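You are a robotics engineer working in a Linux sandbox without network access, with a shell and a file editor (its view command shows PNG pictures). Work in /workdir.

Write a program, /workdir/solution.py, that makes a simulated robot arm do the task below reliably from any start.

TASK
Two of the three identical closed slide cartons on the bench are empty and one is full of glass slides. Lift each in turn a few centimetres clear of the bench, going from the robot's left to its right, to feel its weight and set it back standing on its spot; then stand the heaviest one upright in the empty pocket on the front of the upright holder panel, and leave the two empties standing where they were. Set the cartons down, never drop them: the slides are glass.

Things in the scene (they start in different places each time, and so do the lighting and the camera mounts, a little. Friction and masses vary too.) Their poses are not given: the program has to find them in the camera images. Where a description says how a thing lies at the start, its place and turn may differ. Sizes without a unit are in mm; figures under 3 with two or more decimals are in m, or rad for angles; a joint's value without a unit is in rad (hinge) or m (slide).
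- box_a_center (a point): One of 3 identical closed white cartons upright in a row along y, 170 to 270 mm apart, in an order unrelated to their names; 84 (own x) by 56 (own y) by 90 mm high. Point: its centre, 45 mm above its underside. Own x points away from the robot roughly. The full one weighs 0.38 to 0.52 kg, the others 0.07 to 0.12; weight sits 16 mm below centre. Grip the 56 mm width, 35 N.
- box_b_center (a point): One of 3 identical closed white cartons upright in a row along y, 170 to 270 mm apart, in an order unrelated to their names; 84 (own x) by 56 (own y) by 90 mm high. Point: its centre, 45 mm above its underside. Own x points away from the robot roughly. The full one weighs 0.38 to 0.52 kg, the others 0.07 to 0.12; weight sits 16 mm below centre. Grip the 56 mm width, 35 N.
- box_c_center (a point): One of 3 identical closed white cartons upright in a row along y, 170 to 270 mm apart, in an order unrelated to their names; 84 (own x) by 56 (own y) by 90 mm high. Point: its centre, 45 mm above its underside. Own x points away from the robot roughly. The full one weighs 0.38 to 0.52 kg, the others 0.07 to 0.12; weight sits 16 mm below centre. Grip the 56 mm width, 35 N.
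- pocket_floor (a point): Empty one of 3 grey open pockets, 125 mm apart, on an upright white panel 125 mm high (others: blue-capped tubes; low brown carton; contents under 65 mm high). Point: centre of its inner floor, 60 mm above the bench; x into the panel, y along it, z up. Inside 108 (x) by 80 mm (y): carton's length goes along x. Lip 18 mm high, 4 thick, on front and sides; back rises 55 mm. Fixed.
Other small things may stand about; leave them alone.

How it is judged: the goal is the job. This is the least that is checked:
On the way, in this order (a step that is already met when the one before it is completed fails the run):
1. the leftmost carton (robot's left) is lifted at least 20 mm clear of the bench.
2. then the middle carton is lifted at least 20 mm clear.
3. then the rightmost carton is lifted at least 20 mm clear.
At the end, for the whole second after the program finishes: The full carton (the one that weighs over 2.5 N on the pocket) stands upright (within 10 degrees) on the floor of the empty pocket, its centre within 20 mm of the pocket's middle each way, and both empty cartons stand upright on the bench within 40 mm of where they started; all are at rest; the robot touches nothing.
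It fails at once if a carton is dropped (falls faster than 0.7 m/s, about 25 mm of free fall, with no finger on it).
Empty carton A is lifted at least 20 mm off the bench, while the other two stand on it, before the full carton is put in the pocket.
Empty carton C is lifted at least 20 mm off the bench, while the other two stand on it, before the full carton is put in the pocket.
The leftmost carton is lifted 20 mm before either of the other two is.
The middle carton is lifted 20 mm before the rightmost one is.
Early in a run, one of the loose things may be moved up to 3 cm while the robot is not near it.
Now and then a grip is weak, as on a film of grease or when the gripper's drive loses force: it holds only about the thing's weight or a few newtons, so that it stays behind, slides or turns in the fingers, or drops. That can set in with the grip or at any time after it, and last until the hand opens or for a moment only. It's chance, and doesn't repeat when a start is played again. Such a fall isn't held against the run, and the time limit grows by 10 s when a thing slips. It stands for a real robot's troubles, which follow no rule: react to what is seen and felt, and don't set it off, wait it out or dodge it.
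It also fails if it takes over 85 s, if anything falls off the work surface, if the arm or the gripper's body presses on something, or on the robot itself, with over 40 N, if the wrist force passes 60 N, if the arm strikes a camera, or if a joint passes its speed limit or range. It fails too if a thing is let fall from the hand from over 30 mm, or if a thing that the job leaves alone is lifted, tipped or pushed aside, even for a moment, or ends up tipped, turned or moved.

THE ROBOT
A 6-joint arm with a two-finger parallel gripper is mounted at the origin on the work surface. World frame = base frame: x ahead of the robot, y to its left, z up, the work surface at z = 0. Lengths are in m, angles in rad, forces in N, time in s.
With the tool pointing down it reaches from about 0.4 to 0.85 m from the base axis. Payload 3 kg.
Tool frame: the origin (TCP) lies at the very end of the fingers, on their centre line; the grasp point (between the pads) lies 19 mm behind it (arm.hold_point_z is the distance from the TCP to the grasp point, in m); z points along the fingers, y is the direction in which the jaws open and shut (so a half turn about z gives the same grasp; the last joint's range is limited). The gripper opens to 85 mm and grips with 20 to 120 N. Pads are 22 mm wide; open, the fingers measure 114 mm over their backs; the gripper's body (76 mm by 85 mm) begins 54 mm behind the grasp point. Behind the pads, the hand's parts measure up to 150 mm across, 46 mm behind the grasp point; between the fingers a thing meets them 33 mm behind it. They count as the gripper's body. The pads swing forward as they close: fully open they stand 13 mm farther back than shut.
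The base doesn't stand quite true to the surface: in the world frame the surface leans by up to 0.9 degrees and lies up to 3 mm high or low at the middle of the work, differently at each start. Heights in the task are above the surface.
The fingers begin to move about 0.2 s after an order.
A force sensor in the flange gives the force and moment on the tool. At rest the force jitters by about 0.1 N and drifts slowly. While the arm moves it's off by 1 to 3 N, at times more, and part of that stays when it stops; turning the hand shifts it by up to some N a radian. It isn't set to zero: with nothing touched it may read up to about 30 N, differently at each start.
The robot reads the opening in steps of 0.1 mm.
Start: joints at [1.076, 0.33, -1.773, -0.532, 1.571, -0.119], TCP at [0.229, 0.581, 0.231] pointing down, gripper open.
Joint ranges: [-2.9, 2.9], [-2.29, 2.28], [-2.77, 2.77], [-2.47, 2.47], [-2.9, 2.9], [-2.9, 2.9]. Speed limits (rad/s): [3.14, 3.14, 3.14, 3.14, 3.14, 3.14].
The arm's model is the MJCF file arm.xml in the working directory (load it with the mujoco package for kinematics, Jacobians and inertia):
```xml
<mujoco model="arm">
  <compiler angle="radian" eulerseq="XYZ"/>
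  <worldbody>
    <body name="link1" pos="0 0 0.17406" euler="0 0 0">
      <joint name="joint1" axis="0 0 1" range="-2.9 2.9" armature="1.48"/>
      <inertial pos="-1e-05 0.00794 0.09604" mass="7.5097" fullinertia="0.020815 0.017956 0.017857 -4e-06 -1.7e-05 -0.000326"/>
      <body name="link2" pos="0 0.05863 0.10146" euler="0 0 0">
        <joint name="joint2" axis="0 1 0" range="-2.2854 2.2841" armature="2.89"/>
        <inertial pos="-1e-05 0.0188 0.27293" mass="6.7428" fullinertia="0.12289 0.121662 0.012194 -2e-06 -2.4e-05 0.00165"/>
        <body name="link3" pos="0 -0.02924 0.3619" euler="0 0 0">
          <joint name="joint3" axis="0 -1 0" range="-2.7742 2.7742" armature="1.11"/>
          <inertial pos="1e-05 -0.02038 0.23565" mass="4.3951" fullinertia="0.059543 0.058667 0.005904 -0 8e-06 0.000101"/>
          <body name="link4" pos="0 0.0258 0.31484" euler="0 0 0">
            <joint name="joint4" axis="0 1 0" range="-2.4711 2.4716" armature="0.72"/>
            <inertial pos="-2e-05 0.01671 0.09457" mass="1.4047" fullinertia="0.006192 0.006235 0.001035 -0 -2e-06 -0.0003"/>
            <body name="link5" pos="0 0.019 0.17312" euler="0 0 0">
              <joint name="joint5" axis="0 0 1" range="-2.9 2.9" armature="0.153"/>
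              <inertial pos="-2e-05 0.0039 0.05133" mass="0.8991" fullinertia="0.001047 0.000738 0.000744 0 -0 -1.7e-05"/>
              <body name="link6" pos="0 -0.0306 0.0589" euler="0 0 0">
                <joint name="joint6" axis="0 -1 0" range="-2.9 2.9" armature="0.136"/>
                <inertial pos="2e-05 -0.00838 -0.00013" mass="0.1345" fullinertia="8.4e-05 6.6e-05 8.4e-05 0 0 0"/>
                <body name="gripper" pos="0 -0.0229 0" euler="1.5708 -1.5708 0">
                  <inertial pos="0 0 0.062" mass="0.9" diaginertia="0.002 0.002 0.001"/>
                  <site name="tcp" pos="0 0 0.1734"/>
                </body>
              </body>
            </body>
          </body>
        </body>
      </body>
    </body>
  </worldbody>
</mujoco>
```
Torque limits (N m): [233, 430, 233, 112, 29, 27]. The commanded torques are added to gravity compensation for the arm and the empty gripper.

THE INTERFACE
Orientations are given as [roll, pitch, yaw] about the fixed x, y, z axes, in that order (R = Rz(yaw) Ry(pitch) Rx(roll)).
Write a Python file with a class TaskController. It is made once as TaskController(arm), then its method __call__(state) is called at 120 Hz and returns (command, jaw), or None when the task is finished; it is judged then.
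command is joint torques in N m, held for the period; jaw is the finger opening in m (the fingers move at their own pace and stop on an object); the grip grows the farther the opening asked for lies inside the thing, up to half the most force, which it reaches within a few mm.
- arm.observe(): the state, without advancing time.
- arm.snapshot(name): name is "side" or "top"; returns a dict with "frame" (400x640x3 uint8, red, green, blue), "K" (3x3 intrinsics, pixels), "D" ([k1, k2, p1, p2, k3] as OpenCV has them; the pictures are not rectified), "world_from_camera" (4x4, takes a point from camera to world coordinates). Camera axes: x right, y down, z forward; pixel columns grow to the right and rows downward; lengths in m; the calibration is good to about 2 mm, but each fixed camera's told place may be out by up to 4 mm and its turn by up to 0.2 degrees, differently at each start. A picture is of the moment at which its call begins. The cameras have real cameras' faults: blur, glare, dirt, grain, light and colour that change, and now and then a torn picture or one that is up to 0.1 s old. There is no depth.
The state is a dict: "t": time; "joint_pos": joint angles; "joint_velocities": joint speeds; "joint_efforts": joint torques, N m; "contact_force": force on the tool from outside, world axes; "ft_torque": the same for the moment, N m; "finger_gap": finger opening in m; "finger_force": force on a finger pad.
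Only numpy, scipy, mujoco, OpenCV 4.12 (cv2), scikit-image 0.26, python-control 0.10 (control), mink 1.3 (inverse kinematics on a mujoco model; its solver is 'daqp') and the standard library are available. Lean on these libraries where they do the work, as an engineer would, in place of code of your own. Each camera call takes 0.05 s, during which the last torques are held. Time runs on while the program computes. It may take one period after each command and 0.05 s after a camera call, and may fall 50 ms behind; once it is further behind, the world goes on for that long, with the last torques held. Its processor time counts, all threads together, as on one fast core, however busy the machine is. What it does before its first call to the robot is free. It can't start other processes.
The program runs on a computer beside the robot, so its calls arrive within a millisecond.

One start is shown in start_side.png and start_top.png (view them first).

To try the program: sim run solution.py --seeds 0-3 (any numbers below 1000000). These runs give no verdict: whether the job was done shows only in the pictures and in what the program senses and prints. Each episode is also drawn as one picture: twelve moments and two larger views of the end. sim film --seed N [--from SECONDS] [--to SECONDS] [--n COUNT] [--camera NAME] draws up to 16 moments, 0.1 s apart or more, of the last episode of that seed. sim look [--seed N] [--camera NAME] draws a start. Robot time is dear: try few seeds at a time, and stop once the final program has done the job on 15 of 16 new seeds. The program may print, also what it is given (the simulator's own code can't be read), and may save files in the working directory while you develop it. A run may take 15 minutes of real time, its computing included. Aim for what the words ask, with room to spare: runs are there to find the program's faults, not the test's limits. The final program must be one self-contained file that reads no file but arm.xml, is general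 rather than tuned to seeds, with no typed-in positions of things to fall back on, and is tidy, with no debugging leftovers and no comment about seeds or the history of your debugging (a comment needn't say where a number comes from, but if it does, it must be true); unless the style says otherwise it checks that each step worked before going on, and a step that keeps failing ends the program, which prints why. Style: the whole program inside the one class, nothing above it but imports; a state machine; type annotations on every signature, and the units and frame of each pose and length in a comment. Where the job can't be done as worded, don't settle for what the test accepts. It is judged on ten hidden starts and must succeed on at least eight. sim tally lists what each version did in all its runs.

View /workdir/start_side.png

View /workdir/start_top.png

```bash
cd /workdir; ls -la; sim --help; sim run --help; sim look --help; sim film --help; nproc
```

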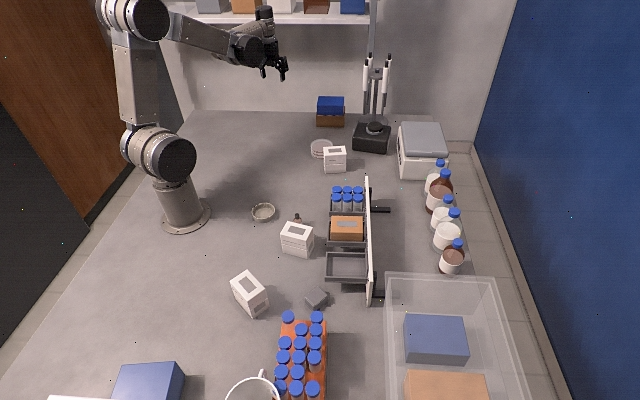

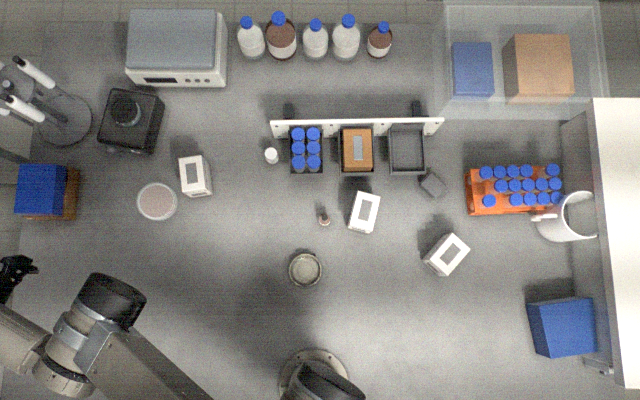

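```text
total 872
drwxr-xr-x  3 agent agent   4096 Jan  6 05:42 .
drwxr-xr-x 23 root  root    4096 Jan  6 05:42 ..
-rw-r--r--  1 agent agent   2090 Jan  1  1970 arm.xml
drwxr-xr-x  2 agent agent   4096 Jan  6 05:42 pics
-rw-r--r--  1 agent agent 380215 Jan  1  1970 start_side.png
-rw-r--r--  1 agent agent 493137 Jan  1  1970 start_top.png
usage: sim [-h] {run,look,film,tally} ...

positional arguments:
  {run,look,film,tally}

options:
  -h, --help            show this help message and exit
usage: sim run [-h] [--seeds SEEDS] [--film] program

positional arguments:
  program

options:
  -h, --help     show this help message and exit
  --seeds SEEDS
  --film
usage: sim look [-h] [--seed SEED] [--camera CAMERA]

options:
  -h, --help       show this help message and exit
  --seed SEED
  --camera CAMERA
usage: sim film [-h] [--seed SEED] [--from START] [--to STOP] [--n N]
                [--camera CAMERA]

options:
  -h, --help       show this help message and exit
  --seed SEED
  --from START
  --to STOP
  --n N
  --camera CAMERA
4
```

```bash
cd /workdir; for s in 0 1 2 3 4 5 6 7; do sim look --seed $s; done; ls -la pics; sim tally
```

```text
picture: /workdir/pics/look_1.png
picture: /workdir/pics/look_2.png
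picture: /workdir/pics/look_3.png
picture: /workdir/pics/look_4.png
picture: /workdir/pics/look_5.png
picture: /workdir/pics/look_6.png
picture: /workdir/pics/look_7.png
picture: /workdir/pics/look_8.png
total 2920
drwxr-xr-x 2 agent agent   4096 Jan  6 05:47 .
drwxr-xr-x 3 agent agent   4096 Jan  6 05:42 ..
-rw-r--r-- 1 agent agent 325684 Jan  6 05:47 look_1.png
-rw-r--r-- 1 agent agent 330384 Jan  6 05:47 look_2.png
-rw-r--r-- 1 agent agent 325264 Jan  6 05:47 look_3.png
-rw-r--r-- 1 agent agent 349630 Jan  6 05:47 look_4.png
-rw-r--r-- 1 agent agent 534484 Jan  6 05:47 look_5.png
-rw-r--r-- 1 agent agent 428836 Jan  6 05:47 look_6.png
-rw-r--r-- 1 agent agent 323667 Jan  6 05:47 look_7.png
-rw-r--r-- 1 agent agent 345173 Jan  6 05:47 look_8.png
no runs yet
```

```bash
cd /workdir; python -c "
import cv2,numpy as np
im=[cv2.imread(f'pics/look_{i}.png') for i in range(1,9)]
print(im[0].shape)
cv2.imwrite('m.png',np.vstack([np.hstack(im[i:i+2]) for i in range(0,8,2)]))"
```

View /workdir/m.png

```text
(400, 640, 3)
```

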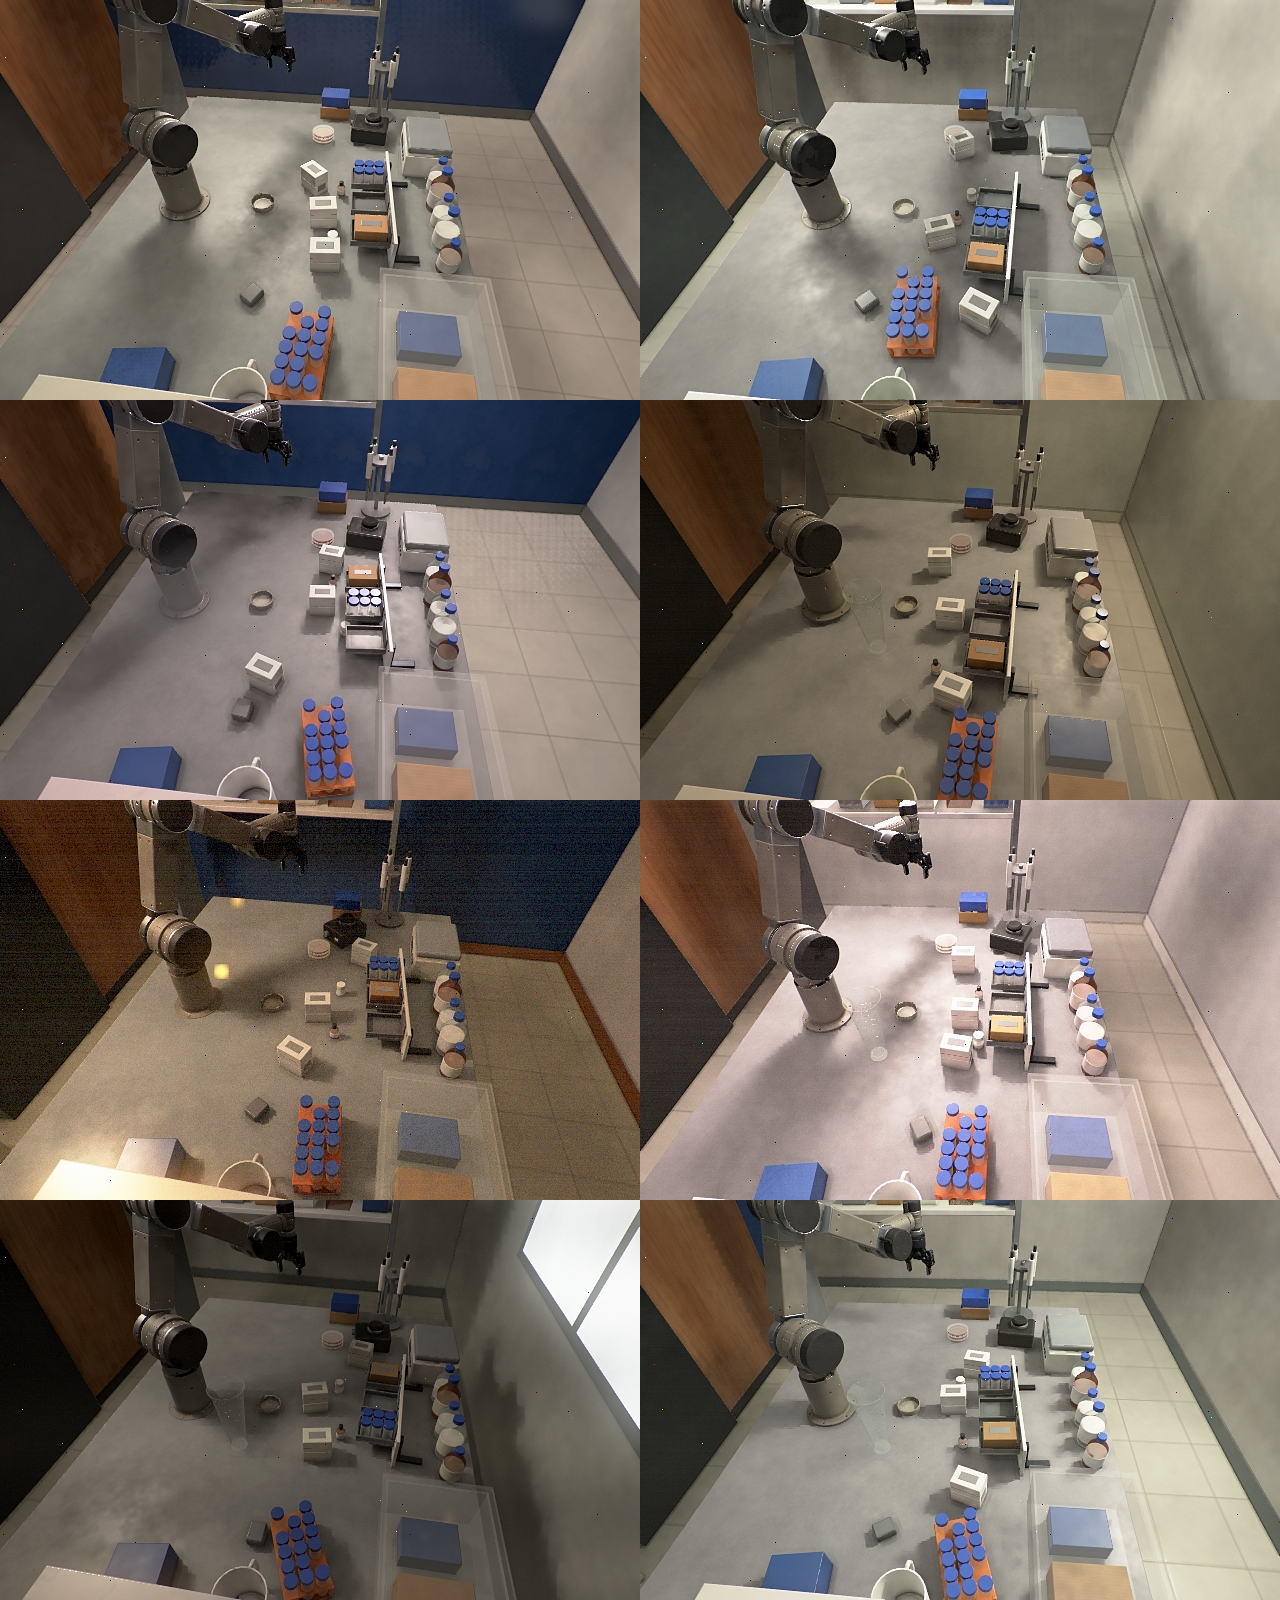

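```bash
cd /workdir; mkdir -p data; cat > grab.py <<'E'
import numpy as np, pickle, os, time
class TaskController:
    def __init__(s, arm):
        s.arm=arm; s.d={'top':[],'side':[]}; s.n=0; s.q0=None
        print([a for a in dir(arm) if not a.startswith('_')], arm.hold_point_z)
    def __call__(s, st):
        if s.q0 is None: s.q0=np.array(st['joint_pos']); print(st)
        if s.n>=8:
            print(st)
            k=len(os.listdir('data')); pickle.dump(s.d,open(f'data/{k:03d}_{os.getpid()}_{int(abs(st["contact_force"][0])*1e4)}.pkl','wb')); print('saved',k); return None
        c=['top','side'][s.n%2]; s.d[c].append(s.arm.snapshot(c)); s.n+=1
        return np.zeros(6),0.085
E
time sim run grab.py --seeds 0-3; ls data; sim tally
```

```text
seed 0: ran (1.77 s)
  peaks (forces smoothed over 0.04 s; joint_speed as a share of its limit): {'wrist_N': 0.03, 'joint_speed': 0.0}
  printed:
    ['PlanningError', 'hold_point_z', 'observe', 'snapshot'] 0.0187
    {'t': 0.0, 'joint_pos': array([ 1.07603988,  0.33038209, -1.77326661, -0.53166978,  1.57080061,
           -0.11901916]), 'joint_velocities': array([ 3.02441180e-04, -1.74877060e-04, -6.10634809e-04, -2.51965897e-04,
           -5.03615054e-04, -1.98202084e-05]), 'joint_efforts': array([-9.40975029e-02, -3.76990456e+01,  2.29298584e+01, -5.64887117e+00,
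           -7.71412106e-03,  7.43794577e-03]), 'contact_force': array([  7.5693715 ,  14.33873299, -24.00400647]), 'ft_torque': array([ 0.34897291, -0.4430109 , -0.15397897]), 'finger_force': 0.0, 'finger_gap': 0.08538699999999999}
    {'t': 0.4667, 'joint_pos': array([ 1.07604904,  0.33038805, -1.77327658, -0.53166426,  1.57079209,
           -0.11901197]), 'joint_velocities': array([ 1.61486550e-04, -3.96488359e-04, -1.60061216e-04, -4.51915674e-04,
            4.29530267e-05,  3.55248921e-04]), 'joint_efforts': array([-9.02640606e-02, -3.82497613e+01,  2.32088152e+01, -5.63552690e+00,
           -1.77470230e-02,  5.38329539e-04]), 'contact_force': array([  7.43151039,  14.28799831, -23.90478379]), 'ft_torque': array([ 0.34333899, -0.44054623, -0.15617923]), 'finger_force': 0.0, 'finger_gap': 0.084975}
    saved 0
seed 1: ran (1.77 s)
  peaks (forces smoothed over 0.04 s; joint_speed as a share of its limit): {'wrist_N': 0.05, 'joint_speed': 0.0}
  printed:
    ['PlanningError', 'hold_point_z', 'observe', 'snapshot'] 0.0187
    {'t': 0.0, 'joint_pos': array([ 1.07618315,  0.33038885, -1.77328126, -0.53167759,  1.57080438,
           -0.11899568]), 'joint_velocities': array([-1.14482882e-04,  1.18631145e-04, -5.21440703e-04, -2.74758769e-05,
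            6.54134104e-04,  5.04446777e-04]), 'joint_efforts': array([-4.48966804e-01, -3.72998522e+01,  2.30927743e+01, -5.65919112e+00,
            6.53286949e-03,  1.71142592e-02]), 'contact_force': array([  2.0773678 , -13.81897383,  -6.19378976]), 'ft_torque': array([-0.14641931,  0.05702542, -0.16753949]), 'finger_force': 0.0, 'finger_gap': 0.08538699999999999}
    {'t': 0.4667, 'joint_pos': array([ 1.07616888,  0.33038708, -1.77327636, -0.53166528,  1.57079977,
           -0.11899961]), 'joint_velocities': array([ 5.88430508e-04,  4.30309886e-05, -1.82285581e-04,  9.76082075e-05,
           -1.68598193e-04, -5.93478514e-05]), 'joint_efforts': array([-4.85722672e-01, -3.77991192e+01,  2.33530832e+01, -5.65862109e+00,
            2.81878803e-03, -5.67453535e-05]), 'contact_force': array([  2.0834457 , -13.61111615,  -6.0509689 ]), 'ft_torque': array([-0.14823595,  0.05165481, -0.17404555]), 'finger_force': 0.0, 'finger_gap': 0.084975}
    saved 3
seed 2: ran (1.77 s)
  peaks (forces smoothed over 0.04 s; joint_speed as a share of its limit): {'wrist_N': 0.04, 'joint_speed': 0.0}
  printed:
    ['PlanningError', 'hold_point_z', 'observe', 'snapshot'] 0.0187
    {'t': 0.0, 'joint_pos': array([ 1.07601034,  0.33039058, -1.77327267, -0.53167096,  1.57079355,
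           -0.11898831]), 'joint_velocities': array([-0.00018867, -0.00025728,  0.00037433,  0.00021343,  0.00036282,
           -0.00046245]), 'joint_efforts': array([-7.32667554e-03, -3.78356525e+01,  2.28928184e+01, -5.64581203e+00,
           -4.54324613e-03, -1.32383170e-02]), 'contact_force': array([ -0.56781623,  -5.14302184, -20.6393599 ]), 'ft_torque': array([ 0.18622891,  0.27737578, -0.07340489]), 'finger_force': 0.0, 'finger_gap': 0.08538699999999999}
    {'t': 0.4667, 'joint_pos': array([ 1.07600279,  0.33038628, -1.77326491, -0.53167991,  1.5708067 ,
           -0.11900575]), 'joint_velocities': array([-2.16953038e-04,  4.91718214e-04, -9.57333234e-05, -5.98313276e-04,
            2.68033421e-04,  3.30621845e-04]), 'joint_efforts': array([-4.52509758e-02, -3.83661772e+01,  2.31475238e+01, -5.64952413e+00,
           -2.70544275e-02,  9.37131439e-03]), 'contact_force': array([ -0.4283855 ,  -5.2712091 , -20.69079109]), 'ft_torque': array([ 0.18710062,  0.27823135, -0.07974002]), 'finger_force': 0.0, 'finger_gap': 0.084975}
    saved 2
seed 3: ran (1.77 s)
  peaks (forces smoothed over 0.04 s; joint_speed as a share of its limit): {'wrist_N': 0.05, 'joint_speed': 0.0}
  printed:
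    ['PlanningError', 'hold_point_z', 'observe', 'snapshot'] 0.0187
    {'t': 0.0, 'joint_pos': array([ 1.07580122,  0.33038883, -1.7732815 , -0.5316717 ,  1.57081232,
           -0.11900011]), 'joint_velocities': array([-2.87980567e-04,  3.13053926e-04,  5.76318671e-05,  3.32696054e-04,
           -1.21134936e-04, -3.20637054e-04]), 'joint_efforts': array([ 5.02343912e-01, -3.78734091e+01,  2.28827024e+01, -5.62463110e+00,
            1.72473364e-02, -2.62274662e-03]), 'contact_force': array([6.81339611, 0.08489053, 0.85560556]), 'ft_torque': array([ 0.0024241 , -0.09035522, -0.04289485]), 'finger_force': 0.0, 'finger_gap': 0.08538699999999999}
    {'t': 0.4667, 'joint_pos': array([ 1.07580014,  0.33038931, -1.77327436, -0.53167614,  1.57078125,
           -0.11900849]), 'joint_velocities': array([ 3.42075861e-04, -1.14853929e-04,  4.80074093e-04,  6.63155615e-05,
            1.09057166e-04,  2.95010148e-04]), 'joint_efforts': array([ 5.18430091e-01, -3.83613864e+01,  2.31274993e+01, -5.63212642e+00,
           -2.28086543e-02, -3.21867533e-02]), 'contact_force': array([6.96061467, 0.1255492 , 0.83506019]), 'ft_torque': array([ 0.00672331, -0.09421708, -0.05212602]), 'finger_force': 0.0, 'finger_gap': 0.084975}
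    saved 1
seed 0 drawn, picture: /workdir/pics/film_4_0.png
seed 1 drawn, picture: /workdir/pics/film_4_1.png
seed 2 drawn, picture: /workdir/pics/film_4_2.png
seed 3 drawn, picture: /workdir/pics/film_4_3.png
4 run
000_1414_74315.pkl
001_1418_69606.pkl
002_1416_4283.pkl
003_1415_20834.pkl
version 1, grab.py: 4 runs, on seeds 0-3; peak wrist force 0 N, highest fall 0 mm, largest shift of a thing to be left alone 0 mm
The program as it stands hasn't run.

real	0m16.933s
user	0m0.036s
sys	0m0.004s
```

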